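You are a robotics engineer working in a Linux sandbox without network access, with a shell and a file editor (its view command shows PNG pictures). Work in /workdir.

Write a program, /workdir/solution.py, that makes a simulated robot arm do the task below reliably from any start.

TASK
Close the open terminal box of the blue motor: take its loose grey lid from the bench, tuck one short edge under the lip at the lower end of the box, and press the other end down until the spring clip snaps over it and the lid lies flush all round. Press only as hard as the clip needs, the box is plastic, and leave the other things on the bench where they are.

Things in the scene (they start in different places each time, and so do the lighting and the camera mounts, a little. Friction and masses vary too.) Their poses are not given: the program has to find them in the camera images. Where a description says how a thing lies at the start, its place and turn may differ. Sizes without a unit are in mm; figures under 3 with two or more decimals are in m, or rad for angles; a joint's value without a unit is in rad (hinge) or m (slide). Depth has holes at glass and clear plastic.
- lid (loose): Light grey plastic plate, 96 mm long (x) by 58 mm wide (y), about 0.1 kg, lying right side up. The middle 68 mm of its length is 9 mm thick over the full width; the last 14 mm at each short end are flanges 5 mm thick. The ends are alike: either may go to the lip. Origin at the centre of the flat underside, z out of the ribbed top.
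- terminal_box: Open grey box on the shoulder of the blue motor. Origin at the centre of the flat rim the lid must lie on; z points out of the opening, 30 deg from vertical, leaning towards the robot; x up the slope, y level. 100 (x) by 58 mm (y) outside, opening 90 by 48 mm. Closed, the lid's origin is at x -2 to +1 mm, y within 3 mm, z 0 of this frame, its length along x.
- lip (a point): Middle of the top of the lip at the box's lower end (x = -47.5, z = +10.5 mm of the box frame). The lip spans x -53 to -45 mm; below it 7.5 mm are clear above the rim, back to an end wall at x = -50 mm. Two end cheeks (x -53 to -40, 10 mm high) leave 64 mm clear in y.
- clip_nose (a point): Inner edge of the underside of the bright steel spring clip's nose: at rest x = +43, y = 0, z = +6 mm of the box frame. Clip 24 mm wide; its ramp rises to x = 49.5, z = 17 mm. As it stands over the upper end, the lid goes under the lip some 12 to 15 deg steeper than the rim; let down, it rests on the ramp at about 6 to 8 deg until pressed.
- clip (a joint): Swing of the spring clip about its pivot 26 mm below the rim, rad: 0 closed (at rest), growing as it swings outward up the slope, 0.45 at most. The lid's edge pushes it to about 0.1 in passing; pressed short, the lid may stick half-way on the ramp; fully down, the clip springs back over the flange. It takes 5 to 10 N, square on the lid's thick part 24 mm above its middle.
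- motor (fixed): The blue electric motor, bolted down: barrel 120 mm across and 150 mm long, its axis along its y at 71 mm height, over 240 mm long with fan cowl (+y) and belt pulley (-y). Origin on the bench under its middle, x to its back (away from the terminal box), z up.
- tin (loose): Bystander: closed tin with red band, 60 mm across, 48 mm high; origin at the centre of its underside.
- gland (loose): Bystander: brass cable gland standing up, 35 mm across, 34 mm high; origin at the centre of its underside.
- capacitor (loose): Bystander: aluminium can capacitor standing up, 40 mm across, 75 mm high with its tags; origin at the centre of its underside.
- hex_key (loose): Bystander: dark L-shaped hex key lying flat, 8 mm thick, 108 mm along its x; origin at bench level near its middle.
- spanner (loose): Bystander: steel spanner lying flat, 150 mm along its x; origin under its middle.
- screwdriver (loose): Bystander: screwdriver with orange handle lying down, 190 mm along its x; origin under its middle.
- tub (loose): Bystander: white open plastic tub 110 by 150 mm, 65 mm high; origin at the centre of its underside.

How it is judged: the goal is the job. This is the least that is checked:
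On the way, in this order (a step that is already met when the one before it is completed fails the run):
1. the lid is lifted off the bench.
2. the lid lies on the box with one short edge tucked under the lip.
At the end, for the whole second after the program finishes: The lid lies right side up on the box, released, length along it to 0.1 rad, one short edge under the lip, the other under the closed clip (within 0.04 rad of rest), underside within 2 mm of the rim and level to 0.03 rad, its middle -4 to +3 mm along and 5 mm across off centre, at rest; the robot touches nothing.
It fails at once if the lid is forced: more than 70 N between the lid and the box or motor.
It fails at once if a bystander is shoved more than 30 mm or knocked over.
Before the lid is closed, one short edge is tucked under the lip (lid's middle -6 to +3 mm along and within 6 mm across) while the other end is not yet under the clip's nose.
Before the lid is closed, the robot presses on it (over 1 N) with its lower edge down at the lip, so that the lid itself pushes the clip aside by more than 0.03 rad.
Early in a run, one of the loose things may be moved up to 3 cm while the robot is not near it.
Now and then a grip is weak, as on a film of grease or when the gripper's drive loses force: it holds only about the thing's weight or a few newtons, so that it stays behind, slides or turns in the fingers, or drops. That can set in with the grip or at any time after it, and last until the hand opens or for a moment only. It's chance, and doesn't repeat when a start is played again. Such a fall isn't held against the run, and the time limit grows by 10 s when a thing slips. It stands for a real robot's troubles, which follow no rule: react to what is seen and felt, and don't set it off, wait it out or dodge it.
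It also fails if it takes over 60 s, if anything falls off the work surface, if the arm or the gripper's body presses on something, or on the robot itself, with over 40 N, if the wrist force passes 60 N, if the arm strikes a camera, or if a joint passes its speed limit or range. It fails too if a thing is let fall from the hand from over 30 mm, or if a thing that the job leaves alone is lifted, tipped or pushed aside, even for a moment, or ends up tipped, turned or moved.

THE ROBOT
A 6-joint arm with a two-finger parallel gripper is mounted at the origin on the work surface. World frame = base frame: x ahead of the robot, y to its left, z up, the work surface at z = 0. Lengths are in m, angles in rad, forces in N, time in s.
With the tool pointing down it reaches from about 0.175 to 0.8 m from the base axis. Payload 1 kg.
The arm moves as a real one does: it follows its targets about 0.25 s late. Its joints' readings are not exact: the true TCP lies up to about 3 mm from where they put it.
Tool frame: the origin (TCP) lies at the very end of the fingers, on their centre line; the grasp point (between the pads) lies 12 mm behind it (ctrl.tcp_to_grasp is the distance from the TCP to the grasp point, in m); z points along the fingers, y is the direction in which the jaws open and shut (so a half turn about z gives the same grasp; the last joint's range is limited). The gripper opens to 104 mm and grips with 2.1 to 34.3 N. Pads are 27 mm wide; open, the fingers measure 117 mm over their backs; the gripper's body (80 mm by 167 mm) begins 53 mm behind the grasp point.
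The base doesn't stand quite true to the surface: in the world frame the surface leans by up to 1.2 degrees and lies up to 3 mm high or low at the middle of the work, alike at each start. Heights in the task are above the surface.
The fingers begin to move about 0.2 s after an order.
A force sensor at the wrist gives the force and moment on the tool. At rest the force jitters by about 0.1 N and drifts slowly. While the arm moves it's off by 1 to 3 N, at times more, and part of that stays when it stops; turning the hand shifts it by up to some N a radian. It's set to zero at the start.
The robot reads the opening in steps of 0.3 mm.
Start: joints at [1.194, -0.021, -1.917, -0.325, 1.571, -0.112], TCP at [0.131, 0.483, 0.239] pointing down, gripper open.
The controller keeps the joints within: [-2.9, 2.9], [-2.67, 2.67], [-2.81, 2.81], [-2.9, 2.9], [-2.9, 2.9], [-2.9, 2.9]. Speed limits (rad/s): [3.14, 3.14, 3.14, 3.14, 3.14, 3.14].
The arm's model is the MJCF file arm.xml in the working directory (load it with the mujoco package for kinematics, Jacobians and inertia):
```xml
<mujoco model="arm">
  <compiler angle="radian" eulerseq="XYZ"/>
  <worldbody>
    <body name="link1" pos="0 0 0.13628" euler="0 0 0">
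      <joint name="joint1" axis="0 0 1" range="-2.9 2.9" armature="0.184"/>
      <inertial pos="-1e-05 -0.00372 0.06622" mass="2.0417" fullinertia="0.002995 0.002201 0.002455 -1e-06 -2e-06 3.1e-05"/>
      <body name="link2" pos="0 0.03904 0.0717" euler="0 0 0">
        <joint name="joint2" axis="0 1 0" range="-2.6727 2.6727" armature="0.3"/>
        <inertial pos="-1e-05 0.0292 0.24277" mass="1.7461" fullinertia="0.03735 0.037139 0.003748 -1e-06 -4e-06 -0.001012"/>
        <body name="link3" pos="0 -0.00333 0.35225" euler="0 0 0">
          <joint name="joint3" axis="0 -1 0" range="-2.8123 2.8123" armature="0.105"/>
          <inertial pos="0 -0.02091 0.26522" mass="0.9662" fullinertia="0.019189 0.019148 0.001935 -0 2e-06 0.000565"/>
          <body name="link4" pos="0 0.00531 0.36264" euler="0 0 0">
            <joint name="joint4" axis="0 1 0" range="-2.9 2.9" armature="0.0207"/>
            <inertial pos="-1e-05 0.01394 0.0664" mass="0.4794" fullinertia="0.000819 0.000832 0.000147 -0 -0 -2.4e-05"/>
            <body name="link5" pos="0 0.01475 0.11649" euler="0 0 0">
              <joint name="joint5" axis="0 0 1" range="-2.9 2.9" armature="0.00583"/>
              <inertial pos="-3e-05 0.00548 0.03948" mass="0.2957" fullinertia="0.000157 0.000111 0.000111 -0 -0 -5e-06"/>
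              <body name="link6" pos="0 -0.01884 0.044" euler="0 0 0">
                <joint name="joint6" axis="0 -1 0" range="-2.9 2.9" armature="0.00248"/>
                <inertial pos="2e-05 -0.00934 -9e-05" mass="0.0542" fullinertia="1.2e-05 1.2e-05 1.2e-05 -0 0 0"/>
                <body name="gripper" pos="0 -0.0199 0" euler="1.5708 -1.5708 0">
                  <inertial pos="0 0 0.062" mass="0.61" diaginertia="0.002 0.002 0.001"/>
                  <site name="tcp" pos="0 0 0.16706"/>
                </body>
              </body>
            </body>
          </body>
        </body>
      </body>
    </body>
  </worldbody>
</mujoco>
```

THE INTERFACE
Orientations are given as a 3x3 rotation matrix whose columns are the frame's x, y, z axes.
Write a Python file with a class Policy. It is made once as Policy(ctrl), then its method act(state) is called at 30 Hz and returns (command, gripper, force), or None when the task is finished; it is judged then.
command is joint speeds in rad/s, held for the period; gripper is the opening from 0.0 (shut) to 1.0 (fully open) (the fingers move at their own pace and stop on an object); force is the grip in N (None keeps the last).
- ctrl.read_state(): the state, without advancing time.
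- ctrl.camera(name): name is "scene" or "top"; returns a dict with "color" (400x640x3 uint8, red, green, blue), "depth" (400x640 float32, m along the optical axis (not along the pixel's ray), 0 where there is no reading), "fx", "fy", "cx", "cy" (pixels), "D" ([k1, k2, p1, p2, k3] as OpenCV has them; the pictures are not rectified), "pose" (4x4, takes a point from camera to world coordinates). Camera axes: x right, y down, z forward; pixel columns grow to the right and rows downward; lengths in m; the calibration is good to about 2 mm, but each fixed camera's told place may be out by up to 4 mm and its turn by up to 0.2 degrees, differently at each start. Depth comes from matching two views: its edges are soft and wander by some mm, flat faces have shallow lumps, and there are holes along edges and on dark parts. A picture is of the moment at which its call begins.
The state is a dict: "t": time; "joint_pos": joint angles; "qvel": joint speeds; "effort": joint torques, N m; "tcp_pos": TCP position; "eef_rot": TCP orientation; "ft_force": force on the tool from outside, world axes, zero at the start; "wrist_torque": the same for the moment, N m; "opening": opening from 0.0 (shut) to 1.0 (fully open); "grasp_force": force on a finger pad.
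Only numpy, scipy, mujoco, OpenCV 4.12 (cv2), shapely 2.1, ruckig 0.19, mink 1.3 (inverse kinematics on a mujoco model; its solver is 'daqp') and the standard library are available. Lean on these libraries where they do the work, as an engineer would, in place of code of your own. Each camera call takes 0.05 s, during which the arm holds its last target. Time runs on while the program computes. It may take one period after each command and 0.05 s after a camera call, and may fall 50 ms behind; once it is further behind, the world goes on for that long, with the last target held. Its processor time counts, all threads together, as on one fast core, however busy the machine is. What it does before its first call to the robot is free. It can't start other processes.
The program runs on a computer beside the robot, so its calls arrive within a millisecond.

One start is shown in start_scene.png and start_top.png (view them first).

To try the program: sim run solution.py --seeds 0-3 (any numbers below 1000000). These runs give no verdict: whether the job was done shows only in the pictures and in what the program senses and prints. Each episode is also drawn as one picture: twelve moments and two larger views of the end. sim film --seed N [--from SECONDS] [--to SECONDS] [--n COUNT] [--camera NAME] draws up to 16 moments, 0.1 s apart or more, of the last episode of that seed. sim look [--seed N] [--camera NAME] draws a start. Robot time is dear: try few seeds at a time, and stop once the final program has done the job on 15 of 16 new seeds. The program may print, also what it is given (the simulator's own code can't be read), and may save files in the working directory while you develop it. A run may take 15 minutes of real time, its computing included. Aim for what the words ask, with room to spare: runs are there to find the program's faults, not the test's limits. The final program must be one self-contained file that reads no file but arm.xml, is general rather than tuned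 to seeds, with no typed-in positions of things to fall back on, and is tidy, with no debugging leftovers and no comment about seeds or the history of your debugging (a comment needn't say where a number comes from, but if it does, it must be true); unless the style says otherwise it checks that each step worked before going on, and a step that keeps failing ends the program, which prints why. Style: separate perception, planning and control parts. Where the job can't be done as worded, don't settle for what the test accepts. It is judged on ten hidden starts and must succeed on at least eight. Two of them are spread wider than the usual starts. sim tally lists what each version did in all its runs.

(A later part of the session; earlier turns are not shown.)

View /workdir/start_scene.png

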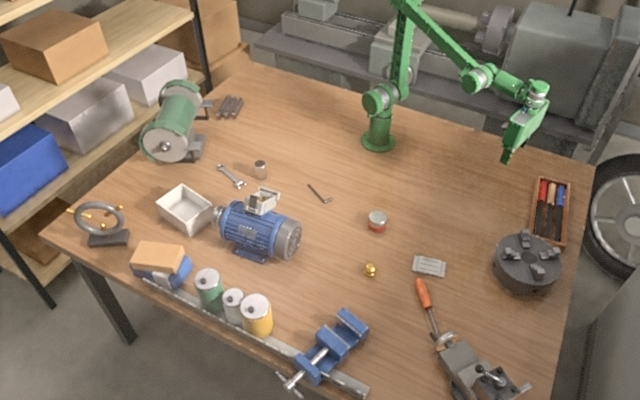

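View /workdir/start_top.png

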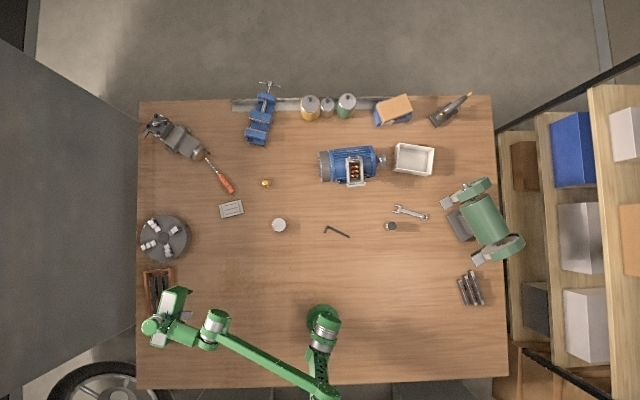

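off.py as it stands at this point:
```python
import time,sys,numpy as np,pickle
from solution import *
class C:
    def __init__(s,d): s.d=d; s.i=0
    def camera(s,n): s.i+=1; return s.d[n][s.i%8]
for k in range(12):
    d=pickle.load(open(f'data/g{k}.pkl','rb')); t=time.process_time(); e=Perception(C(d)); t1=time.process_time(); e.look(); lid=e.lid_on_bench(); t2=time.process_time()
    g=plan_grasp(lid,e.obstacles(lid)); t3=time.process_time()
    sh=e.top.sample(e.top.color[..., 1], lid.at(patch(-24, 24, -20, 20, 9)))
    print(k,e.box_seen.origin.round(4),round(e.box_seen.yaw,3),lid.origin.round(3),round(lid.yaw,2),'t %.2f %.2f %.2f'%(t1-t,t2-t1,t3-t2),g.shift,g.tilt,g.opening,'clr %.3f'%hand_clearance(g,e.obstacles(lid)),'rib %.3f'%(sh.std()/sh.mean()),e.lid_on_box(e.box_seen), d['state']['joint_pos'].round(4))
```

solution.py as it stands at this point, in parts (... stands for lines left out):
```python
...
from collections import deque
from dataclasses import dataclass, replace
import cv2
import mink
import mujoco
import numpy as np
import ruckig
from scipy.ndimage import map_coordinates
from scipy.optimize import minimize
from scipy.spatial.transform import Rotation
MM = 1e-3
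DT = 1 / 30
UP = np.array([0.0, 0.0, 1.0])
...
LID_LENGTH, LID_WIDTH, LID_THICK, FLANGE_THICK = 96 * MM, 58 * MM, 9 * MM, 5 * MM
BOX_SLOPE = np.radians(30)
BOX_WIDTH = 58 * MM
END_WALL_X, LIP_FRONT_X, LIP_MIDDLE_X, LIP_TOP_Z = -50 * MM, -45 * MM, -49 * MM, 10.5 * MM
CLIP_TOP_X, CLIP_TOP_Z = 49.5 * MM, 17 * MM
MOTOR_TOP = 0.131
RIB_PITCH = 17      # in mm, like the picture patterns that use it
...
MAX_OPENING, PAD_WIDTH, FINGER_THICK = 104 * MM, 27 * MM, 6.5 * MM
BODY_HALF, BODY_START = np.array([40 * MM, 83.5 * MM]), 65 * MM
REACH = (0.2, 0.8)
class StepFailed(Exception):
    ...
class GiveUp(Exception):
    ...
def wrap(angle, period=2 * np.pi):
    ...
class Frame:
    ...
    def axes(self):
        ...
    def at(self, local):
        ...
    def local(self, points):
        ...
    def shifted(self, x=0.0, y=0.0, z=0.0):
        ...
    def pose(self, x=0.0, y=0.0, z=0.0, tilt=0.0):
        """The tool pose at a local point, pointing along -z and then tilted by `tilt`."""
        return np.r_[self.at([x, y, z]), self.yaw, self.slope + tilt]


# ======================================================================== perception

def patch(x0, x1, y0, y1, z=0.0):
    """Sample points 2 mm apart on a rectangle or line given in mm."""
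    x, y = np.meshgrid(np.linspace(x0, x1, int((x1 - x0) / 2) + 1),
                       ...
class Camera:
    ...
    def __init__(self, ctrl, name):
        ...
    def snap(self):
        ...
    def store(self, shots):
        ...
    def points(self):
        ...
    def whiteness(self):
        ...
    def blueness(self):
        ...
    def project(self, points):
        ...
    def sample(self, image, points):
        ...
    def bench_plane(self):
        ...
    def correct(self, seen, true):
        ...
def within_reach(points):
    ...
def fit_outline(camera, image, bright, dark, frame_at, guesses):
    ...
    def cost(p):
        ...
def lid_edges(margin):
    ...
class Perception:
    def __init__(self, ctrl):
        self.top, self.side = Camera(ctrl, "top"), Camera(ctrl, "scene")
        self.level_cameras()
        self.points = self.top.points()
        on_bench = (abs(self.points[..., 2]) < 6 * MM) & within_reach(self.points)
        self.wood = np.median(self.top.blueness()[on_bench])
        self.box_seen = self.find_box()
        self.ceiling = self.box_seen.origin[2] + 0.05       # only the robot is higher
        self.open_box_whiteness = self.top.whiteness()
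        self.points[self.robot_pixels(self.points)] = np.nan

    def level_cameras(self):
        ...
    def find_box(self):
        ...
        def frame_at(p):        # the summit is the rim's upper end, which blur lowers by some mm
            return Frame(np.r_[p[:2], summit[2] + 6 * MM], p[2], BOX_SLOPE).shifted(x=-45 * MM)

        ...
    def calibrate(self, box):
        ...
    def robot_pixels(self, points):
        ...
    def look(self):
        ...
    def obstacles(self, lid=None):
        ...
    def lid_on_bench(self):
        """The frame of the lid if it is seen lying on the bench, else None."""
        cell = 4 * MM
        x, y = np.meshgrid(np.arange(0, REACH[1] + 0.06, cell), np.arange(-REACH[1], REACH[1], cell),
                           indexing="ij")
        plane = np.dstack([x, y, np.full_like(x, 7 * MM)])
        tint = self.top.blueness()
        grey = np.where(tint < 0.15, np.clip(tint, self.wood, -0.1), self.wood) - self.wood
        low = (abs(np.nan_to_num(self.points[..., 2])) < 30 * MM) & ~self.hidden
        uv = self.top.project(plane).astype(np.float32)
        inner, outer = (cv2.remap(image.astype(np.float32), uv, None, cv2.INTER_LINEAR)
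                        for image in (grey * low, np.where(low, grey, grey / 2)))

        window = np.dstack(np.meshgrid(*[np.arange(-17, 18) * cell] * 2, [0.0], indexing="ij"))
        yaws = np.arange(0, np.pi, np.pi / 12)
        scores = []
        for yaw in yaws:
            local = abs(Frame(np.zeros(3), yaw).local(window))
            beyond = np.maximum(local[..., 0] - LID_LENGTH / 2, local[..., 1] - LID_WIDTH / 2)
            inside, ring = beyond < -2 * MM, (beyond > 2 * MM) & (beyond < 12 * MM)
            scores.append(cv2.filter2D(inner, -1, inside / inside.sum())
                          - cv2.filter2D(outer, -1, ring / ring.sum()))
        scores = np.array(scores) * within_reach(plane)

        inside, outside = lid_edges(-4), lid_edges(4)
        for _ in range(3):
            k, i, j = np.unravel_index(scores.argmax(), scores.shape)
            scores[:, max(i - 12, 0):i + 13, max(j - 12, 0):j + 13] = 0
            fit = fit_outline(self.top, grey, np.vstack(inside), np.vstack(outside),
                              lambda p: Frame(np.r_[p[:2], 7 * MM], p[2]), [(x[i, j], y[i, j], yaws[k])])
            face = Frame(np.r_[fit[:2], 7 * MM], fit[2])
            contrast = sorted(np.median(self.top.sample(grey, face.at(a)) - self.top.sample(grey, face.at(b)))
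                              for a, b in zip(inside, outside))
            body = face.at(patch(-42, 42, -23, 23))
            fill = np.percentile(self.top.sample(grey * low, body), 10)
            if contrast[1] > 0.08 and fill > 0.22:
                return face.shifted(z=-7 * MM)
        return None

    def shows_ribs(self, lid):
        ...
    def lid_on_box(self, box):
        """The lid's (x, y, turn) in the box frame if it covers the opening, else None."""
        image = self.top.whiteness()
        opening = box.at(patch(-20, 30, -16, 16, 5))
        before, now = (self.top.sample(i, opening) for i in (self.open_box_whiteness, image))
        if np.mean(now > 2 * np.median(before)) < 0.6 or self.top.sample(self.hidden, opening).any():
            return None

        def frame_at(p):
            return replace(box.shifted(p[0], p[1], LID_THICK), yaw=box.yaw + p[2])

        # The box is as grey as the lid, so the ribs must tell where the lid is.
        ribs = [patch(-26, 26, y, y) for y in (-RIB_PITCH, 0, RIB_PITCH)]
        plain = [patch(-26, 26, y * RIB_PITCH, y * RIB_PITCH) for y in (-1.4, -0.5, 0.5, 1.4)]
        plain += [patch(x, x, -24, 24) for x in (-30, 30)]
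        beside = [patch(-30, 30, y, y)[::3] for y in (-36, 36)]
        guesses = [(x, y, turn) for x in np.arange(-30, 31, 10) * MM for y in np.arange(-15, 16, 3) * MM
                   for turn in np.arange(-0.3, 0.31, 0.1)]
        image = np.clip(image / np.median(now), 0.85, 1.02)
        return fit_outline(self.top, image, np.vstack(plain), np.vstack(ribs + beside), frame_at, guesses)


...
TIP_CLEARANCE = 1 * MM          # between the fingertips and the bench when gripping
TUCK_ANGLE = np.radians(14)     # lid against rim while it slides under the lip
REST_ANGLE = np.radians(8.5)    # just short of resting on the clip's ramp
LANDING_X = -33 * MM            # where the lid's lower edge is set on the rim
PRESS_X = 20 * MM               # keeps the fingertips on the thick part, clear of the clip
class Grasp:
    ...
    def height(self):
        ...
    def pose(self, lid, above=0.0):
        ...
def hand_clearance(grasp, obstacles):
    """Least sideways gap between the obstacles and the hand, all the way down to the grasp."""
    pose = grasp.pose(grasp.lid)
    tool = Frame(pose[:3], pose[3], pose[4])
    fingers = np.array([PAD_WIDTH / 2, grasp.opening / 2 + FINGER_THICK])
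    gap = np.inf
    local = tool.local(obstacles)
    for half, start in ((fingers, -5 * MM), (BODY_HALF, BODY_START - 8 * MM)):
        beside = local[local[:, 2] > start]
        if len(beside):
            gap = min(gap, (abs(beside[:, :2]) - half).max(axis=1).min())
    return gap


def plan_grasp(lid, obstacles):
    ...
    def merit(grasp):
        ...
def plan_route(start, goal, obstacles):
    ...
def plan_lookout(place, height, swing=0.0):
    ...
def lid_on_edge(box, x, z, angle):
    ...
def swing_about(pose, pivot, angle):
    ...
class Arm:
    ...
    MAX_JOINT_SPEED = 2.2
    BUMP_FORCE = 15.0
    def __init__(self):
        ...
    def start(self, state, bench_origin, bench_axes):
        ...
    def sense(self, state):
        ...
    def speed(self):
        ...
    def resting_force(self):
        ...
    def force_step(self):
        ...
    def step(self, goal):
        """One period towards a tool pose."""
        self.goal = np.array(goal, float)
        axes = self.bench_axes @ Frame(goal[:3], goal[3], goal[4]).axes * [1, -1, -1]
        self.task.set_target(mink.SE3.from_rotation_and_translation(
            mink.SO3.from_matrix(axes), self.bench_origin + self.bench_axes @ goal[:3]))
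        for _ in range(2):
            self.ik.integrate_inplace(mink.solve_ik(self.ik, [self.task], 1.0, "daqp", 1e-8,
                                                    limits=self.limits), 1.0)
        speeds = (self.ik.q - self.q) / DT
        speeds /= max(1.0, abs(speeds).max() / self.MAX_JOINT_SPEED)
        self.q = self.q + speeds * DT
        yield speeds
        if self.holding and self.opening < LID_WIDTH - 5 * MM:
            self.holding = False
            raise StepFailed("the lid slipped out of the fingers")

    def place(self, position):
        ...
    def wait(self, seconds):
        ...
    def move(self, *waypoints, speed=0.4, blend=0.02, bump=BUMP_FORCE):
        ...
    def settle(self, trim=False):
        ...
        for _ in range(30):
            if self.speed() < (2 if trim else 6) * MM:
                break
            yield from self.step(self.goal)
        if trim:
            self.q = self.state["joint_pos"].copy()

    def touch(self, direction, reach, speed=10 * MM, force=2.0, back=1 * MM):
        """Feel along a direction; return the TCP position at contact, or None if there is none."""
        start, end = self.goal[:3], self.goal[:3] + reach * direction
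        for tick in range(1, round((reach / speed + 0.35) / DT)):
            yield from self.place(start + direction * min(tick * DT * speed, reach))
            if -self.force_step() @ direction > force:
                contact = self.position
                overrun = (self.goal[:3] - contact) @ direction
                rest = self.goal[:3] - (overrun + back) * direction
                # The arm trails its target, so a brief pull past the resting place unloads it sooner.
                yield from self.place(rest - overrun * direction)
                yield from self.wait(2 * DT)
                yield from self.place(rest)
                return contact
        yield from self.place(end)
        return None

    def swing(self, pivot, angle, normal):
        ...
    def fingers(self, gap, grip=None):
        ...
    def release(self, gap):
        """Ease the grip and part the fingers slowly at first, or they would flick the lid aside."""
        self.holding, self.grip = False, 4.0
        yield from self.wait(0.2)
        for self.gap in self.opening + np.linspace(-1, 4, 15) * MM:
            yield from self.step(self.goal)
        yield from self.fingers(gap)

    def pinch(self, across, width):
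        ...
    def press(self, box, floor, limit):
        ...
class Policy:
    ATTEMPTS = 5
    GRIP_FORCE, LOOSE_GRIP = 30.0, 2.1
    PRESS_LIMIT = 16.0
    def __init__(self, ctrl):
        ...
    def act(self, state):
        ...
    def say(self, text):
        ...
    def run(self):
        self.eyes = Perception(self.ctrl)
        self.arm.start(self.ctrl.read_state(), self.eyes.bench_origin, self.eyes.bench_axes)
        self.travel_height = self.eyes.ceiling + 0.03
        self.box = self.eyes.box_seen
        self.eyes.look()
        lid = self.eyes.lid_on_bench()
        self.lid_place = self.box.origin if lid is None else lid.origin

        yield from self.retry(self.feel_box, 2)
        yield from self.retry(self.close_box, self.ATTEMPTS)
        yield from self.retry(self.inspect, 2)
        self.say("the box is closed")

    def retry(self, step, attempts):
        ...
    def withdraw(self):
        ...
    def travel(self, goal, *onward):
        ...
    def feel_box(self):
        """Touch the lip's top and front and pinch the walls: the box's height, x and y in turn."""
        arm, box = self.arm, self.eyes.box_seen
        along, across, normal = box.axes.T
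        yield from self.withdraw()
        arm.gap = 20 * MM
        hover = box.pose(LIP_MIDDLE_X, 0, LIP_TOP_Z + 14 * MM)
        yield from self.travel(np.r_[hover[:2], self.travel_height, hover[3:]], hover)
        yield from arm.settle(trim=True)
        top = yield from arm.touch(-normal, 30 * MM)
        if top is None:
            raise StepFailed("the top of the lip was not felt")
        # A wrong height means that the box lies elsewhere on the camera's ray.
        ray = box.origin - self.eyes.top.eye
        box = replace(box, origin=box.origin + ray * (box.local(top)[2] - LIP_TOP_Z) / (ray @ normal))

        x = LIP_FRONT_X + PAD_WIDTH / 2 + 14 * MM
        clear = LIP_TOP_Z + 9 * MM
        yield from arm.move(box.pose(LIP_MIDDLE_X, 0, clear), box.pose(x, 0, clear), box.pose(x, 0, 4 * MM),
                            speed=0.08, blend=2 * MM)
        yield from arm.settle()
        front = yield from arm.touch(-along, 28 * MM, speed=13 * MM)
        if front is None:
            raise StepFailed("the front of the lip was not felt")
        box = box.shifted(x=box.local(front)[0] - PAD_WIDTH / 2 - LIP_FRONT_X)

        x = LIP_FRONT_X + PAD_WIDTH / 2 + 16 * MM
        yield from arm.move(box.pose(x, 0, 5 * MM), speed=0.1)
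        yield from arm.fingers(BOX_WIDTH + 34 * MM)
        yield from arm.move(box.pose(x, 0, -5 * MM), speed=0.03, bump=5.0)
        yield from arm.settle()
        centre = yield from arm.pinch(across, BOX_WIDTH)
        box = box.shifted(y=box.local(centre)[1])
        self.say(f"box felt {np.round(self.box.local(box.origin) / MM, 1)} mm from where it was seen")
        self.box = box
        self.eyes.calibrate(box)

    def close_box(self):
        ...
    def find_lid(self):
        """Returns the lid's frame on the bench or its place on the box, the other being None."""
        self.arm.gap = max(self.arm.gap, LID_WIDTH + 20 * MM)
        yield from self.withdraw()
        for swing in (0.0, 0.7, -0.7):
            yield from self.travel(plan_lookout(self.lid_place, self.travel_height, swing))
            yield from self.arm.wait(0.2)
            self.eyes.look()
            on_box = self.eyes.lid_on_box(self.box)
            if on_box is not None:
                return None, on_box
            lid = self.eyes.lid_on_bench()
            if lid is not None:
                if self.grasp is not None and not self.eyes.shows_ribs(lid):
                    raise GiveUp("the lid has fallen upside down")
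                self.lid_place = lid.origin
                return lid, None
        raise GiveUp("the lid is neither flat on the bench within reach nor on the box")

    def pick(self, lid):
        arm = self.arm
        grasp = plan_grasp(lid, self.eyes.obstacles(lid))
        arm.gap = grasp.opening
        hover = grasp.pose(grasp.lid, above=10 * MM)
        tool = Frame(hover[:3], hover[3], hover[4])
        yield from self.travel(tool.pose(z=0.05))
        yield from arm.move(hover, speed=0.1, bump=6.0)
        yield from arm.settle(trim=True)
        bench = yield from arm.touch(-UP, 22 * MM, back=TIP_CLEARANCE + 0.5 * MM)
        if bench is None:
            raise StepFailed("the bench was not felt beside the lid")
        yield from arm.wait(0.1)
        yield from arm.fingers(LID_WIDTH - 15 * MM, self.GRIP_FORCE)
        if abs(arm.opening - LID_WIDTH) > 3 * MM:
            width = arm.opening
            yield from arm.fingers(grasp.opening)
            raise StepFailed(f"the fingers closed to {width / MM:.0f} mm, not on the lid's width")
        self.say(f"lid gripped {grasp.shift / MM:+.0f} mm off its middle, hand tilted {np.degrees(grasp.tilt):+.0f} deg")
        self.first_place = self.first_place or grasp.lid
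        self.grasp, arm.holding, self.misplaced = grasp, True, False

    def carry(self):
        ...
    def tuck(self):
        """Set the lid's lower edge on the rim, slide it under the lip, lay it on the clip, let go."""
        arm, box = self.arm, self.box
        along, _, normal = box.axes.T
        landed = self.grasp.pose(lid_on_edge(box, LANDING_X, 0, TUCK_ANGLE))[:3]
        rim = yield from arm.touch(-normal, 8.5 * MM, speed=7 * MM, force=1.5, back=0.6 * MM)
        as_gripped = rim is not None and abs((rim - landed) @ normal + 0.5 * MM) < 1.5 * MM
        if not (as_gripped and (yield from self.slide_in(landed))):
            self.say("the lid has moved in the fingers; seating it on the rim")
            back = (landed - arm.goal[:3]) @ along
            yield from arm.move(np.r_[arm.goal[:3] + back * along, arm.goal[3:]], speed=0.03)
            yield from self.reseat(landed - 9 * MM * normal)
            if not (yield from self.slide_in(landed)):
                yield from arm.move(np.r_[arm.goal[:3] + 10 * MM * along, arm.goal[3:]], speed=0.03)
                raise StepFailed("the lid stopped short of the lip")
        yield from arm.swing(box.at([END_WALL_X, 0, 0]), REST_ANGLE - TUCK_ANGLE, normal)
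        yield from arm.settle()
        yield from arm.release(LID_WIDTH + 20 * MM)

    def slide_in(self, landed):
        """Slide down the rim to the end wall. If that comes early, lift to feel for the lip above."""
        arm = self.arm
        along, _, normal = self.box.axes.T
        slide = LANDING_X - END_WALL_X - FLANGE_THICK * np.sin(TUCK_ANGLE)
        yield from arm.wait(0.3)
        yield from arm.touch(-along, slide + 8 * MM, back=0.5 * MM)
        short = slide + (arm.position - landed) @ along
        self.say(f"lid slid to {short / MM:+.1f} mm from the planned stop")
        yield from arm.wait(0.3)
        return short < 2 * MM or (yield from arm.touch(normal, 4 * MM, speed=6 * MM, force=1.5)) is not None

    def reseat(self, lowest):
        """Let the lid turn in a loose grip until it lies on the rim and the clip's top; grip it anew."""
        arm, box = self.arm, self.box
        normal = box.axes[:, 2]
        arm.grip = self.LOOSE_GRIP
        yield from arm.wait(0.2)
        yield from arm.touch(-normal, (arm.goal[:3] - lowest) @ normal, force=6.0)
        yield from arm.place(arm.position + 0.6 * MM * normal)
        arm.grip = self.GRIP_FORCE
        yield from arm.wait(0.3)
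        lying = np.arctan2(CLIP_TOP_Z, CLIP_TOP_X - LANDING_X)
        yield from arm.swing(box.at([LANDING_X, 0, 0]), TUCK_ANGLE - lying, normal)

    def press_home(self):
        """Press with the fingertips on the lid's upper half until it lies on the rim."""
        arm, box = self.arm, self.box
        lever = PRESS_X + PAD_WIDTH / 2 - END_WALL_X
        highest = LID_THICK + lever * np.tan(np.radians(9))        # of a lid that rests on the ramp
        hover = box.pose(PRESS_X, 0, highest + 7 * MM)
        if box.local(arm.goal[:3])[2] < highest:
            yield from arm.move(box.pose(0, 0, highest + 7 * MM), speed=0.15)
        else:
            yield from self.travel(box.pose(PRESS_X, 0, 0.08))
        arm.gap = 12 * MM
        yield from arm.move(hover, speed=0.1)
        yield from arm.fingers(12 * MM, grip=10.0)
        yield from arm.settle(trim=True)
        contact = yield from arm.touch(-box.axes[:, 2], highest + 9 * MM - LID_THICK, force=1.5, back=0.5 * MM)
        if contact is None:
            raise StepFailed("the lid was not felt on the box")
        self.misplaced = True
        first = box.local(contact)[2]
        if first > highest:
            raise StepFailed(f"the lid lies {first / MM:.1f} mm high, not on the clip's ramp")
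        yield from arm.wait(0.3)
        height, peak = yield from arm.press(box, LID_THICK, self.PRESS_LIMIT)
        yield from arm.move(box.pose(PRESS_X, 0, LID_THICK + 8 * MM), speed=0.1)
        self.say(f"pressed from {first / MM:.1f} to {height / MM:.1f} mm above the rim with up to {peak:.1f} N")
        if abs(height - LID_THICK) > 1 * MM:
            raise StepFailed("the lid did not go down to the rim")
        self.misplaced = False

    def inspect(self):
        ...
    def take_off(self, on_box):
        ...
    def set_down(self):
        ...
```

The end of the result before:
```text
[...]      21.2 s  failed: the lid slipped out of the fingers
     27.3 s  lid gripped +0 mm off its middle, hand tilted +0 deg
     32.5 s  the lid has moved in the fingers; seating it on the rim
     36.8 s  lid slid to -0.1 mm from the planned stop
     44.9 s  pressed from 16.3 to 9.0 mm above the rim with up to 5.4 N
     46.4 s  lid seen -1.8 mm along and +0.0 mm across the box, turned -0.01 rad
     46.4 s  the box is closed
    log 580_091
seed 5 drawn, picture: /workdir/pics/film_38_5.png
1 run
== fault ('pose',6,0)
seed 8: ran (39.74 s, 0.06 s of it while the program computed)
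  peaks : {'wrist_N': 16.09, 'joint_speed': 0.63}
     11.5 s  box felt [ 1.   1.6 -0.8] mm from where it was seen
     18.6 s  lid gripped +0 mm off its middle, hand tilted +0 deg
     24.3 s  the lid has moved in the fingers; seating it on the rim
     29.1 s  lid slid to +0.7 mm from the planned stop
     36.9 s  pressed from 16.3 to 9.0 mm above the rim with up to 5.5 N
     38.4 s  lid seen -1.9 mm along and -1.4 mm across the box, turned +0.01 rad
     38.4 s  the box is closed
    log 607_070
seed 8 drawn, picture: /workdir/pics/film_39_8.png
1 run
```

```bash
cd /workdir; python - <<'E'
s=open('solution.py').read()
def rep(a,b,n=1):
    global s
    assert s.count(a)==n,(a,s.count(a)); s=s.replace(a,b)
rep('speed=10 * MM, force=2.0, back=1 * MM','speed=6 * MM, force=1.5, back=1 * MM')
rep('summit[2] + 6 * MM','summit[2] + 4 * MM')
rep('LIP_TOP_Z + 14 * MM','LIP_TOP_Z + 11 * MM')
rep('arm.touch(-normal, 30 * MM)','arm.touch(-normal, 25 * MM)')
rep('arm.touch(-along, 28 * MM, speed=13 * MM)','arm.touch(-along, 28 * MM, speed=13 * MM, force=2.0)')
rep('above=10 * MM)','above=8 * MM)')
rep('arm.touch(-UP, 22 * MM, back','arm.touch(-UP, 20 * MM, speed=7 * MM, back')
rep('8.5 * MM, speed=7 * MM, force=1.5, back','8.5 * MM, speed=7 * MM, back')
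rep('slide + 8 * MM, back','slide + 8 * MM, speed=10 * MM, force=2.0, back')
rep('4 * MM, speed=6 * MM, force=1.5))','4 * MM))')
rep('@ normal, force=6.0)','@ normal, speed=10 * MM, force=6.0)')
rep('''        contact = yield from arm.touch(-box.axes[:, 2], highest + 9 * MM - LID_THICK, force=1.5, back=0.5 * MM)''','''        contact = yield from arm.touch(-box.axes[:, 2], highest + 9 * MM - LID_THICK, speed=10 * MM, back=0.5 * MM)''')
rep('now > 2 * np.median(before)','now > 1.8 * np.median(before)')
rep('''        for _ in range(3):
            k, i, j''','''        for _ in range(5):
            k, i, j''')
rep('''        self.points[self.robot_pixels(self.points)] = np.nan
''','''        self.hidden = self.robot_pixels(self.points)
        self.points[self.hidden] = np.nan
''')
rep('''        self.eyes.look()
        lid = self.eyes.lid_on_bench()
        self.lid_place''','''        lid = self.eyes.lid_on_bench()
        self.lid_place''')
rep('''        start, end = self.goal[:3], self.goal[:3] + reach * direction
''','''        start = self.goal[:3]
''')
rep('''        yield from self.place(end)
''','')
rep('''        arm.gap = 12 * MM
        yield from arm.move(hover, speed=0.1)
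        yield from arm.fingers(12 * MM, grip=10.0)
''','''        arm.gap, arm.grip = 12 * MM, 10.0
        yield from arm.move(hover, speed=0.1)
        yield from arm.fingers(arm.gap)
''')
rep('''        tool = Frame(hover[:3], hover[3], hover[4])
        yield from self.travel(tool.pose(z=0.05))''','''        yield from self.travel(tool_frame(hover).pose(z=0.05))''')
rep('''    pose = grasp.pose(grasp.lid)
    tool = Frame(pose[:3], pose[3], pose[4])
''','')
rep('local = tool.local(obstacles)','local = tool_frame(grasp.pose(grasp.lid)).local(obstacles)')
rep('Frame(goal[:3], goal[3], goal[4]).axes','tool_frame(goal).axes')
rep('''self.slope + tilt]

''','''self.slope + tilt]


def tool_frame(pose):
    """The frame at a tool pose's TCP, with z running back up the fingers."""
    return Frame(pose[:3], pose[3], pose[4])

''')
rep('''        for self.gap in self.opening + np.linspace(-1, 4, 15) * MM:
''','''        for part in self.opening + np.linspace(-1, 4, 15) * MM:
            self.gap = part
''')
open('solution.py','w').write(s)
E
python off.py | cut -c1-130; sed -n '/= planning/,$p' solution.py
```

```text
0 [ 0.4749 -0.0041  0.163 ] -0.346 [0.441 0.171 0.   ] 2.64 t 0.30 0.15 0.01 0.0 0.0 0.078 clr 0.027 rib 0.043 None [ 1.1963 -0.02
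1 [0.5223 0.0533 0.1604] -0.299 [0.396 0.157 0.   ] 0.61 t 0.29 0.16 0.01 0.0 0.0 0.078 clr 0.020 rib 0.041 None [ 1.1963 -0.0206 
2 [ 0.4809 -0.1814  0.165 ] -0.299 [0.46  0.164 0.   ] 2.64 t 0.29 0.14 0.01 0.0 0.0 0.078 clr 0.078 rib 0.039 None [ 1.1963 -0.02
3 [ 0.5059 -0.1205  0.1594] 0.06 [0.485 0.095 0.   ] 1.55 t 0.25 0.14 0.01 0.0 0.0 0.078 clr 0.033 rib 0.051 None [ 1.1963 -0.0206
4 [ 0.5608 -0.0231  0.1627] 0.31 [0.446 0.28  0.   ] 1.91 t 0.26 0.15 0.01 0.0 0.0 0.078 clr 0.021 rib 0.052 None [ 1.1963 -0.0206
5 [ 0.5807 -0.0908  0.1577] -0.153 [ 0.534  0.335 -0.   ] 2.77 t 0.28 0.15 0.01 0.0 0.0 0.078 clr 0.029 rib 0.065 None [ 1.1963 -0
6 [ 0.4963 -0.0278  0.1643] -0.084 [0.506 0.425 0.   ] 0.22 t 0.29 0.14 0.01 0.0 0.0 0.078 clr 0.014 rib 0.056 None [ 1.1963 -0.02
7 [ 0.6071 -0.07    0.1586] 0.2 [0.323 0.311 0.   ] -0.06 t 0.29 0.15 0.01 0.0 0.0 0.078 clr 0.084 rib 0.061 None [ 1.1963 -0.0206
8 [ 0.6238 -0.1136  0.1626] -0.196 [0.4   0.287 0.   ] 1.41 t 0.31 0.18 0.01 0.0 0.0 0.078 clr 0.060 rib 0.059 None [ 1.1963 -0.02
9 [ 0.6537 -0.1549  0.158 ] 0.161 [0.645 0.15  0.   ] -0.12 t 0.32 0.16 0.01 0.0 0.0 0.078 clr 0.061 rib 0.041 None [ 1.1963 -0.02
10 [ 0.492  -0.1758  0.1561] -0.332 [0.425 0.442 0.   ] 0.93 t 0.29 0.16 0.01 0.0 0.0 0.078 clr 0.011 rib 0.060 None [ 1.1963 -0.0
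11 [ 0.4986 -0.1649  0.1602] -0.252 [0.424 0.153 0.   ] 1.17 t 0.27 0.15 0.01 0.0 0.0 0.078 clr 0.089 rib 0.053 None [ 1.1963 -0.0
# ========================================================================== planning

TIP_CLEARANCE = 1 * MM          # between the fingertips and the bench when gripping
TUCK_ANGLE = np.radians(14)     # lid against rim while it slides under the lip
REST_ANGLE = np.radians(8.5)    # just short of resting on the clip's ramp
LANDING_X = -33 * MM            # where the lid's lower edge is set on the rim
PRESS_X = 20 * MM               # keeps the fingertips on the thick part, clear of the clip


@dataclass(frozen=True)
class Grasp:
    """A grip across the lid's width; `lid` has its x axis towards the end that goes to the clip."""
    lid: Frame
    shift: float
    tilt: float
    opening: float

    @property
    def height(self):
        return TIP_CLEARANCE + PAD_WIDTH / 2 * abs(np.sin(self.tilt))

    def pose(self, lid, above=0.0):
        """The tool pose with the lid at the given frame, raised along the lid's normal."""
        return lid.pose(self.shift, 0, self.height + above, self.tilt)


def hand_clearance(grasp, obstacles):
    """Least sideways gap between the obstacles and the hand, all the way down to the grasp."""
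    fingers = np.array([PAD_WIDTH / 2, grasp.opening / 2 + FINGER_THICK])
    gap = np.inf
    local = tool_frame(grasp.pose(grasp.lid)).local(obstacles)
    for half, start in ((fingers, -5 * MM), (BODY_HALF, BODY_START - 8 * MM)):
        beside = local[local[:, 2] > start]
        if len(beside):
            gap = min(gap, (abs(beside[:, :2]) - half).max(axis=1).min())
    return gap


def plan_grasp(lid, obstacles):
    """The plainest grasp that leaves the hand room."""
    obstacles = obstacles[np.linalg.norm(obstacles[:, :2] - lid.origin[:2], axis=1) < 0.2]
    heading = np.arctan2(lid.origin[1], lid.origin[0])
    lid = replace(lid, yaw=heading + wrap(lid.yaw - heading, np.pi))
    options = [Grasp(lid, shift * MM, np.radians(tilt), LID_WIDTH + 2 * play * MM)
               for tilt in (0, -12, 12, -24) for shift in (0, -10, 10) for play in (10, 6)]

    def merit(grasp):
        awkward = 0.1 * abs(grasp.shift) + 0.01 * abs(grasp.tilt) - 0.1 * grasp.opening
        return min(hand_clearance(grasp, obstacles), 8 * MM) - awkward

    best = max(options, key=merit)
    if hand_clearance(best, obstacles) < -5 * MM:
        raise StepFailed("the lid lies too close to something for the hand to get at it")
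    return best


def plan_route(start, goal, obstacles):
    """Waypoints that rise, cross and descend, no higher than the things on the way require."""
    span = goal[:2] - start[:2]
    along = np.clip((obstacles[:, :2] - start[:2]) @ span / max(span @ span, 1e-9), 0, 1)
    aside = np.linalg.norm(obstacles[:, :2] - start[:2] - along[:, None] * span, axis=1)
    height = 0.04 + max(obstacles[aside < 0.075, 2].max(initial=0.02),
                        obstacles[aside < 0.12, 2].max(initial=0.0) - BODY_START)
    rise, descent = start.copy(), goal.copy()
    rise[2], descent[2] = max(start[2], height), max(goal[2], height)
    return [rise, descent, goal]


def plan_lookout(place, height, swing=0.0):
    """A pose drawn back from a place, so that the arm does not hide it from the top camera."""
    heading = np.arctan2(place[1], place[0]) + swing
    radius = max(np.hypot(place[0], place[1]) - 0.17, REACH[0] + 0.03)
    return np.array([radius * np.cos(heading), radius * np.sin(heading), height, heading, 0.0])


def lid_on_edge(box, x, z, angle):
    """The lid's frame with its lower edge at (x, z) of the box, `angle` steeper than the rim."""
    return Frame(box.at([x, 0, z]), box.yaw, box.slope + angle).shifted(x=LID_LENGTH / 2)


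def swing_about(pose, pivot, angle):
    """A tool pose turned by `angle` of tilt about a line through `pivot`."""
    offset = Frame(pivot, pose[3]).local(pose[:3])
    return np.r_[Frame(pivot, pose[3], angle).at(offset), pose[3], pose[4] + angle]


# =========================================================================== control

class Arm:
    """Tool motions as generators, which yield one joint speed command per period."""

    MAX_JOINT_SPEED = 2.2
    BUMP_FORCE = 15.0

    def __init__(self):
        self.model = mujoco.MjModel.from_xml_path("arm.xml")
        self.ik = mink.Configuration(self.model)
        self.task = mink.FrameTask("tcp", "site", position_cost=1.0, orientation_cost=0.3, lm_damping=1e-3)
        self.limits = [mink.ConfigurationLimit(self.model, min_distance_from_limits=0.05)]
        self.track, self.forces = deque(maxlen=4), deque(maxlen=12)
        self.gap, self.grip, self.holding = MAX_OPENING, 10.0, False

    def start(self, state, bench_origin, bench_axes):
        self.bench_origin, self.bench_axes = bench_origin, bench_axes
        self.sense(state)
        self.q = state["joint_pos"].copy()
        self.ik.update(self.q)
        x_axis = state["eef_rot"][:, 0] @ bench_axes
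        self.goal = np.r_[self.position, np.arctan2(x_axis[1], x_axis[0]), np.arcsin(x_axis[2])]

    def sense(self, state):
        self.state = state
        self.position = (state["tcp_pos"] - self.bench_origin) @ self.bench_axes
        self.force = state["ft_force"] @ self.bench_axes
        self.opening = state["opening"] * MAX_OPENING
        self.track.append(self.position)
        self.forces.append(self.force)

    def speed(self):
        return np.linalg.norm(self.track[-1] - self.track[0]) / (DT * (self.track.maxlen - 1))

    def resting_force(self):
        return np.mean(list(self.forces)[-5:], axis=0)

    def force_step(self):
        """The change of force within the last moment; the sensor's wandering offset drops out."""
        return self.force - np.median(list(self.forces)[:6], axis=0)

    def step(self, goal):
        """One period towards a tool pose."""
        self.goal = np.array(goal, float)
        axes = self.bench_axes @ tool_frame(goal).axes * [1, -1, -1]
        self.task.set_target(mink.SE3.from_rotation_and_translation(
            mink.SO3.from_matrix(axes), self.bench_origin + self.bench_axes @ goal[:3]))
        for _ in range(2):
            self.ik.integrate_inplace(mink.solve_ik(self.ik, [self.task], 1.0, "daqp", 1e-8,
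                                                    limits=self.limits), 1.0)
        speeds = (self.ik.q - self.q) / DT
        speeds /= max(1.0, abs(speeds).max() / self.MAX_JOINT_SPEED)
        self.q = self.q + speeds * DT
        yield speeds
        if self.holding and self.opening < LID_WIDTH - 5 * MM:
            self.holding = False
            raise StepFailed("the lid slipped out of the fingers")

    def place(self, position):
        yield from self.step(np.r_[position, self.goal[3:]])

    def wait(self, seconds):
        for _ in range(round(seconds / DT)):
            yield from self.step(self.goal)

    def move(self, *waypoints, speed=0.4, blend=0.02, bump=BUMP_FORCE):
        """Go through the waypoints, cutting corners by `blend`; stop and back off at a bump."""
        generator, out = ruckig.Ruckig(5, DT), ruckig.OutputParameter(5)
        motion = ruckig.InputParameter(5)
        motion.current_position = self.goal.tolist()
        motion.max_velocity = [speed] * 3 + [1.6] * 2
        motion.max_acceleration = [1.0] * 3 + [4.0] * 2
        motion.max_jerk = [8.0] * 3 + [30.0] * 2
        motion.synchronization = ruckig.Synchronization.Phase
        for index, waypoint in enumerate(waypoints, 1):
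            motion.target_position = waypoint.tolist()
            result = ruckig.Result.Working
            while result == ruckig.Result.Working:
                if index < len(waypoints) and np.linalg.norm(waypoint[:3] - self.goal[:3]) < blend:
                    break
                result = generator.update(motion, out)
                out.pass_to_input(motion)
                yield from self.step(np.array(out.new_position))
                push, travel = self.force_step(), self.goal[:3] - self.position
                if np.linalg.norm(push) > bump and push @ travel < 0:
                    yield from self.place(self.position + 3 * MM * push / np.linalg.norm(push))
                    yield from self.wait(0.5)
                    raise StepFailed("the hand bumped into something")
        if np.linalg.norm(self.task.compute_error(self.ik)[:3]) > 2 * MM:
            raise StepFailed("a pose is out of the arm's reach")

    def settle(self, trim=False):
        """Wait for the arm to catch up; `trim`, in free air, also takes out its standing error."""
        yield from self.wait(0.2)
        for _ in range(30):
            if self.speed() < (2 if trim else 6) * MM:
                break
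            yield from self.step(self.goal)
        if trim:
            self.q = self.state["joint_pos"].copy()

    def touch(self, direction, reach, speed=6 * MM, force=1.5, back=1 * MM):
        """Feel along a direction; return the TCP position at contact, or None if there is none."""
        start = self.goal[:3]
        for tick in range(1, round((reach / speed + 0.35) / DT)):
            yield from self.place(start + direction * min(tick * DT * speed, reach))
            if -self.force_step() @ direction > force:
                contact = self.position
                overrun = (self.goal[:3] - contact) @ direction
                rest = self.goal[:3] - (overrun + back) * direction
                # The arm trails its target, so a brief pull past the resting place unloads it sooner.
                yield from self.place(rest - overrun * direction)
                yield from self.wait(2 * DT)
                yield from self.place(rest)
                return contact
        return None

    def swing(self, pivot, angle, normal):
        """Tilt slowly about a point, stopping early if something pushes back along `normal`."""
        start = self.goal
        for part in np.linspace(0, angle, 2 + round(abs(angle) / (0.12 * DT))):
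            yield from self.step(swing_about(start, pivot, part))
            if self.force_step() @ normal > 3.0:
                break

    def fingers(self, gap, grip=None):
        """Move the fingers and wait until they arrive or stop on something."""
        self.gap, self.grip = gap, grip or self.grip
        yield from self.wait(0.3)
        for _ in range(30):
            before = self.opening
            yield from self.wait(2 * DT)
            if abs(self.opening - before) < 0.4 * MM:
                break

    def release(self, gap):
        """Ease the grip and part the fingers slowly at first, or they would flick the lid aside."""
        self.holding, self.grip = False, 4.0
        yield from self.wait(0.2)
        for part in self.opening + np.linspace(-1, 4, 15) * MM:
            self.gap = part
            yield from self.step(self.goal)
        yield from self.fingers(gap)

    def pinch(self, across, width):
        """Close gently on something fixed, giving way sideways until the hand is centred on it."""
        self.grip, settled = 4.0, 0
        for _ in range(round(2.5 / DT)):
            self.gap = max(self.gap - 60 * MM * DT, width - 5 * MM)
            yield from self.place(self.goal[:3] + 0.2 * across * ((self.position - self.goal[:3]) @ across))
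            settled = settled + 1 if abs(self.opening - width) < 1 * MM else 0
            if settled == 6:
                centre = self.position
                yield from self.fingers(width + 20 * MM)
                return centre
        found = self.opening
        yield from self.fingers(width + 30 * MM)
        raise StepFailed(f"the fingers closed to {found / MM:.0f} mm, not on the box's width")

    def press(self, box, floor, limit):
        """Push down the box's normal until the TCP bears on `floor` or the force reaches `limit`.

        Sideways the hand gives way, so that the lid is not dragged. Returns the height
        reached and the greatest force.
        """
        offset, peak = self.resting_force(), 0.0
        for _ in range(round(6 / DT)):
            force = (self.force - offset) @ box.axes
            height, peak = box.local(self.position)[2], max(peak, force[2])
            if force[2] > limit or (height < floor + 0.6 * MM and force[2] > 5) or height < floor - 3 * MM:
                break
            far = box.local(self.goal[:3])[2] > floor and force[2] < 0.7 * limit
            give = force[:2] * [0.6 * MM, 1.2 * MM] if force[2] > 1.5 else np.zeros(2)
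            yield from self.place(self.goal[:3] + box.axes @ np.r_[give, -(7 if far else 2.5) * MM] * DT)
        return height, peak


# ============================================================================== task

class Policy:
    ATTEMPTS = 5
    GRIP_FORCE, LOOSE_GRIP = 30.0, 2.1
    PRESS_LIMIT = 16.0

    def __init__(self, ctrl):
        self.ctrl, self.arm = ctrl, Arm()
        self.job = self.grasp = self.first_place = None
        self.misplaced = False      # the lid was felt lying on the box, but not as it should

    def act(self, state):
        if self.job is None:
            self.job = self.run()
        else:
            self.arm.sense(state)
        try:
            speeds = next(self.job)
        except StopIteration:
            return None
        except (GiveUp, StepFailed) as reason:
            self.say(f"giving up: {reason}")
            return None
        return speeds, self.arm.gap / MAX_OPENING, self.arm.grip

    def say(self, text):
        print(f"{self.ctrl.read_state()['t']:5.1f} s  {text}")

    def run(self):
        self.eyes = Perception(self.ctrl)
        self.arm.start(self.ctrl.read_state(), self.eyes.bench_origin, self.eyes.bench_axes)
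        self.travel_height = self.eyes.ceiling + 0.03
        self.box = self.eyes.box_seen
        lid = self.eyes.lid_on_bench()
        self.lid_place = self.box.origin if lid is None else lid.origin

        yield from self.retry(self.feel_box, 2)
        yield from self.retry(self.close_box, self.ATTEMPTS)
        yield from self.retry(self.inspect, 2)
        self.say("the box is closed")

    def retry(self, step, attempts):
        for _ in range(attempts):
            try:
                yield from step()
                return
            except StepFailed as failure:
                reason = failure
                self.say(f"failed: {failure}")
        yield from self.withdraw()
        raise GiveUp(f"{attempts} tries failed, the last because {reason}")

    def withdraw(self):
        """If the hand is at the box, draw it straight back from it."""
        x, y, z = self.box.local(self.arm.goal[:3])
        if abs(x) < 0.08 and abs(y) < 0.05 and -0.02 < z < 0.07:
            yield from self.arm.move(np.r_[self.box.at([x, y, 0.07]), self.arm.goal[3:]], speed=0.2)

    def travel(self, goal, *onward):
        yield from self.arm.move(*plan_route(self.arm.goal, goal, self.eyes.obstacles()), *onward)

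    def feel_box(self):
        """Touch the lip's top and front and pinch the walls: the box's height, x and y in turn."""
        arm, box = self.arm, self.eyes.box_seen
        along, across, normal = box.axes.T
        yield from self.withdraw()
        arm.gap = 20 * MM
        hover = box.pose(LIP_MIDDLE_X, 0, LIP_TOP_Z + 11 * MM)
        yield from self.travel(np.r_[hover[:2], self.travel_height, hover[3:]], hover)
        yield from arm.settle(trim=True)
        top = yield from arm.touch(-normal, 25 * MM)
        if top is None:
            raise StepFailed("the top of the lip was not felt")
        # A wrong height means that the box lies elsewhere on the camera's ray.
        ray = box.origin - self.eyes.top.eye
        box = replace(box, origin=box.origin + ray * (box.local(top)[2] - LIP_TOP_Z) / (ray @ normal))

        x = LIP_FRONT_X + PAD_WIDTH / 2 + 14 * MM
        clear = LIP_TOP_Z + 9 * MM
        yield from arm.move(box.pose(LIP_MIDDLE_X, 0, clear), box.pose(x, 0, clear), box.pose(x, 0, 4 * MM),
                            speed=0.08, blend=2 * MM)
        yield from arm.settle()
        front = yield from arm.touch(-along, 28 * MM, speed=13 * MM, force=2.0)
        if front is None:
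            raise StepFailed("the front of the lip was not felt")
        box = box.shifted(x=box.local(front)[0] - PAD_WIDTH / 2 - LIP_FRONT_X)

        x = LIP_FRONT_X + PAD_WIDTH / 2 + 16 * MM
        yield from arm.move(box.pose(x, 0, 5 * MM), speed=0.1)
        yield from arm.fingers(BOX_WIDTH + 34 * MM)
        yield from arm.move(box.pose(x, 0, -5 * MM), speed=0.03, bump=5.0)
        yield from arm.settle()
        centre = yield from arm.pinch(across, BOX_WIDTH)
        box = box.shifted(y=box.local(centre)[1])
        self.say(f"box felt {np.round(self.box.local(box.origin) / MM, 1)} mm from where it was seen")
        self.box = box
        self.eyes.calibrate(box)

    def close_box(self):
        """One try at the job, from wherever the lid now is."""
        if self.arm.holding:
            yield from self.set_down()
        lid, on_box = yield from self.find_lid()
        if lid is not None:
            yield from self.pick(lid)
            yield from self.carry()
            yield from self.tuck()
        elif abs(on_box[1]) > 4 * MM or abs(on_box[2]) > 0.1 or self.misplaced:
            yield from self.take_off(on_box)
            raise StepFailed("the lid lay askew on the box")
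        yield from self.press_home()

    def find_lid(self):
        """Returns the lid's frame on the bench or its place on the box, the other being None."""
        self.arm.gap = max(self.arm.gap, LID_WIDTH + 20 * MM)
        yield from self.withdraw()
        for swing in (0.0, 0.7, -0.7):
            yield from self.travel(plan_lookout(self.lid_place, self.travel_height, swing))
            yield from self.arm.wait(0.2)
            self.eyes.look()
            on_box = self.eyes.lid_on_box(self.box)
            if on_box is not None:
                return None, on_box
            lid = self.eyes.lid_on_bench()
            if lid is not None:
                if self.grasp is not None and not self.eyes.shows_ribs(lid):
                    raise GiveUp("the lid has fallen upside down")
                self.lid_place = lid.origin
                return lid, None
        raise GiveUp("the lid is neither flat on the bench within reach nor on the box")

    def pick(self, lid):
        arm = self.arm
        grasp = plan_grasp(lid, self.eyes.obstacles(lid))
        arm.gap = grasp.opening
        hover = grasp.pose(grasp.lid, above=8 * MM)
        yield from self.travel(tool_frame(hover).pose(z=0.05))
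        yield from arm.move(hover, speed=0.1, bump=6.0)
        yield from arm.settle(trim=True)
        bench = yield from arm.touch(-UP, 20 * MM, speed=7 * MM, back=TIP_CLEARANCE + 0.5 * MM)
        if bench is None:
            raise StepFailed("the bench was not felt beside the lid")
        yield from arm.wait(0.1)
        yield from arm.fingers(LID_WIDTH - 15 * MM, self.GRIP_FORCE)
        if abs(arm.opening - LID_WIDTH) > 3 * MM:
            width = arm.opening
            yield from arm.fingers(grasp.opening)
            raise StepFailed(f"the fingers closed to {width / MM:.0f} mm, not on the lid's width")
        self.say(f"lid gripped {grasp.shift / MM:+.0f} mm off its middle, hand tilted {np.degrees(grasp.tilt):+.0f} deg")
        self.first_place = self.first_place or grasp.lid
        self.grasp, arm.holding, self.misplaced = grasp, True, False

    def carry(self):
        """Carry the lid level and low to the front of the box, then tilt it and lower it to the rim."""
        arm, box, grasp = self.arm, self.box, self.grasp
        front = Frame(box.origin * [1, 1, 0], box.yaw).shifted(x=-0.14)
        rise, cross, _ = plan_route(arm.goal, grasp.pose(front), self.eyes.obstacles())
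        raised = cross.copy()
        raised[2] = max(cross[2], box.origin[2] + 0.03)
        poised = grasp.pose(lid_on_edge(box, LANDING_X, 6 * MM, TUCK_ANGLE))
        try:
            yield from arm.move(rise, cross, raised, poised + [0, 0, 0.03, 0, 0], blend=0.03)
        finally:
            self.lid_place = arm.position
        yield from arm.wait(0.2)
        yield from arm.move(poised, speed=0.035, bump=4.5)
        yield from arm.settle(trim=True)

    def tuck(self):
        """Set the lid's lower edge on the rim, slide it under the lip, lay it on the clip, let go."""
        arm, box = self.arm, self.box
        along, _, normal = box.axes.T
        landed = self.grasp.pose(lid_on_edge(box, LANDING_X, 0, TUCK_ANGLE))[:3]
        rim = yield from arm.touch(-normal, 8.5 * MM, speed=7 * MM, back=0.6 * MM)
        as_gripped = rim is not None and abs((rim - landed) @ normal + 0.5 * MM) < 1.5 * MM
        if not (as_gripped and (yield from self.slide_in(landed))):
            self.say("the lid has moved in the fingers; seating it on the rim")
            back = (landed - arm.goal[:3]) @ along
            yield from arm.move(np.r_[arm.goal[:3] + back * along, arm.goal[3:]], speed=0.03)
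            yield from self.reseat(landed - 9 * MM * normal)
            if not (yield from self.slide_in(landed)):
                yield from arm.move(np.r_[arm.goal[:3] + 10 * MM * along, arm.goal[3:]], speed=0.03)
                raise StepFailed("the lid stopped short of the lip")
        yield from arm.swing(box.at([END_WALL_X, 0, 0]), REST_ANGLE - TUCK_ANGLE, normal)
        yield from arm.settle()
        yield from arm.release(LID_WIDTH + 20 * MM)

    def slide_in(self, landed):
        """Slide down the rim to the end wall. If that comes early, lift to feel for the lip above."""
        arm = self.arm
        along, _, normal = self.box.axes.T
        slide = LANDING_X - END_WALL_X - FLANGE_THICK * np.sin(TUCK_ANGLE)
        yield from arm.wait(0.3)
        yield from arm.touch(-along, slide + 8 * MM, speed=10 * MM, force=2.0, back=0.5 * MM)
        short = slide + (arm.position - landed) @ along
        self.say(f"lid slid to {short / MM:+.1f} mm from the planned stop")
        yield from arm.wait(0.3)
        return short < 2 * MM or (yield from arm.touch(normal, 4 * MM)) is not None

    def reseat(self, lowest):
        """Let the lid turn in a loose grip until it lies on the rim and the clip's top; grip it anew."""
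        arm, box = self.arm, self.box
        normal = box.axes[:, 2]
        arm.grip = self.LOOSE_GRIP
        yield from arm.wait(0.2)
        yield from arm.touch(-normal, (arm.goal[:3] - lowest) @ normal, speed=10 * MM, force=6.0)
        yield from arm.place(arm.position + 0.6 * MM * normal)
        arm.grip = self.GRIP_FORCE
        yield from arm.wait(0.3)
        lying = np.arctan2(CLIP_TOP_Z, CLIP_TOP_X - LANDING_X)
        yield from arm.swing(box.at([LANDING_X, 0, 0]), TUCK_ANGLE - lying, normal)

    def press_home(self):
        """Press with the fingertips on the lid's upper half until it lies on the rim."""
        arm, box = self.arm, self.box
        lever = PRESS_X + PAD_WIDTH / 2 - END_WALL_X
        highest = LID_THICK + lever * np.tan(np.radians(9))        # of a lid that rests on the ramp
        hover = box.pose(PRESS_X, 0, highest + 7 * MM)
        if box.local(arm.goal[:3])[2] < highest:
            yield from arm.move(box.pose(0, 0, highest + 7 * MM), speed=0.15)
        else:
            yield from self.travel(box.pose(PRESS_X, 0, 0.08))
        arm.gap, arm.grip = 12 * MM, 10.0
        yield from arm.move(hover, speed=0.1)
        yield from arm.fingers(arm.gap)
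        yield from arm.settle(trim=True)
        contact = yield from arm.touch(-box.axes[:, 2], highest + 9 * MM - LID_THICK, speed=10 * MM, back=0.5 * MM)
        if contact is None:
            raise StepFailed("the lid was not felt on the box")
        self.misplaced = True
        first = box.local(contact)[2]
        if first > highest:
            raise StepFailed(f"the lid lies {first / MM:.1f} mm high, not on the clip's ramp")
        yield from arm.wait(0.3)
        height, peak = yield from arm.press(box, LID_THICK, self.PRESS_LIMIT)
        yield from arm.move(box.pose(PRESS_X, 0, LID_THICK + 8 * MM), speed=0.1)
        self.say(f"pressed from {first / MM:.1f} to {height / MM:.1f} mm above the rim with up to {peak:.1f} N")
        if abs(height - LID_THICK) > 1 * MM:
            raise StepFailed("the lid did not go down to the rim")
        self.misplaced = False

    def inspect(self):
        """Stand back and see that the lid lies square on the box; if not, pinch the two into line."""
        arm, box = self.arm, self.box
        yield from arm.move(box.pose(PRESS_X, 0, 0.06), plan_lookout(box.origin, self.travel_height))
        yield from arm.wait(0.2)
        self.eyes.look()
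        on_box = self.eyes.lid_on_box(box)
        if on_box is None:
            raise StepFailed("the lid is not seen on the box")
        x, y, turn = on_box
        self.say(f"lid seen {x / MM:+.1f} mm along and {y / MM:+.1f} mm across the box, turned {turn:+.2f} rad")
        if abs(y) > 3 * MM or abs(turn) > 0.07:
            arm.gap = BOX_WIDTH + 24 * MM
            yield from self.travel(box.pose(0, 0, 0.07))
            yield from arm.move(box.pose(0, 0, -4 * MM), speed=0.06, bump=5.0)
            yield from arm.settle()
            yield from arm.pinch(box.axes[:, 1], BOX_WIDTH)
            raise StepFailed("the lid did not lie square on the box")

    def take_off(self, on_box):
        """Take a lid that lies badly on the box back into the hand."""
        arm, box = self.arm, self.box
        x, y, turn = on_box
        lid = replace(box.shifted(x, y), yaw=box.yaw + turn)
        arm.gap = MAX_OPENING
        yield from self.travel(lid.pose(z=0.08, tilt=REST_ANGLE))
        yield from arm.move(lid.pose(z=5 * MM, tilt=REST_ANGLE), speed=0.06, bump=5.0)
        yield from arm.settle()
        yield from arm.fingers(LID_WIDTH - 15 * MM, self.GRIP_FORCE)
        if abs(arm.opening - LID_WIDTH) > 3 * MM:
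            raise StepFailed("the lid could not be gripped on the box")
        self.grasp, arm.holding = replace(self.grasp, shift=0.0, tilt=0.0), True
        yield from arm.move(lid.pose(8 * MM, 0, 8 * MM, REST_ANGLE), speed=0.04, bump=8.0)

    def set_down(self):
        """Lay the lid where it first lay, a flat and free spot, so that it can be gripped afresh."""
        arm, rest = self.arm, self.grasp.pose(self.first_place)
        yield from self.withdraw()
        yield from self.travel(rest + [0, 0, 0.045, 0, 0])
        self.lid_place = rest[:3]
        yield from arm.touch(-UP, 0.05, speed=30 * MM, force=3.0)
        if arm.goal[2] > rest[2] + 8 * MM:      # it hangs askew: let the bench turn it flat
            arm.grip = self.LOOSE_GRIP
            yield from arm.wait(0.3)
            yield from arm.touch(-UP, arm.goal[2] - rest[2] - 3 * MM, speed=25 * MM, force=8.0)
        yield from arm.release(self.grasp.opening)
```

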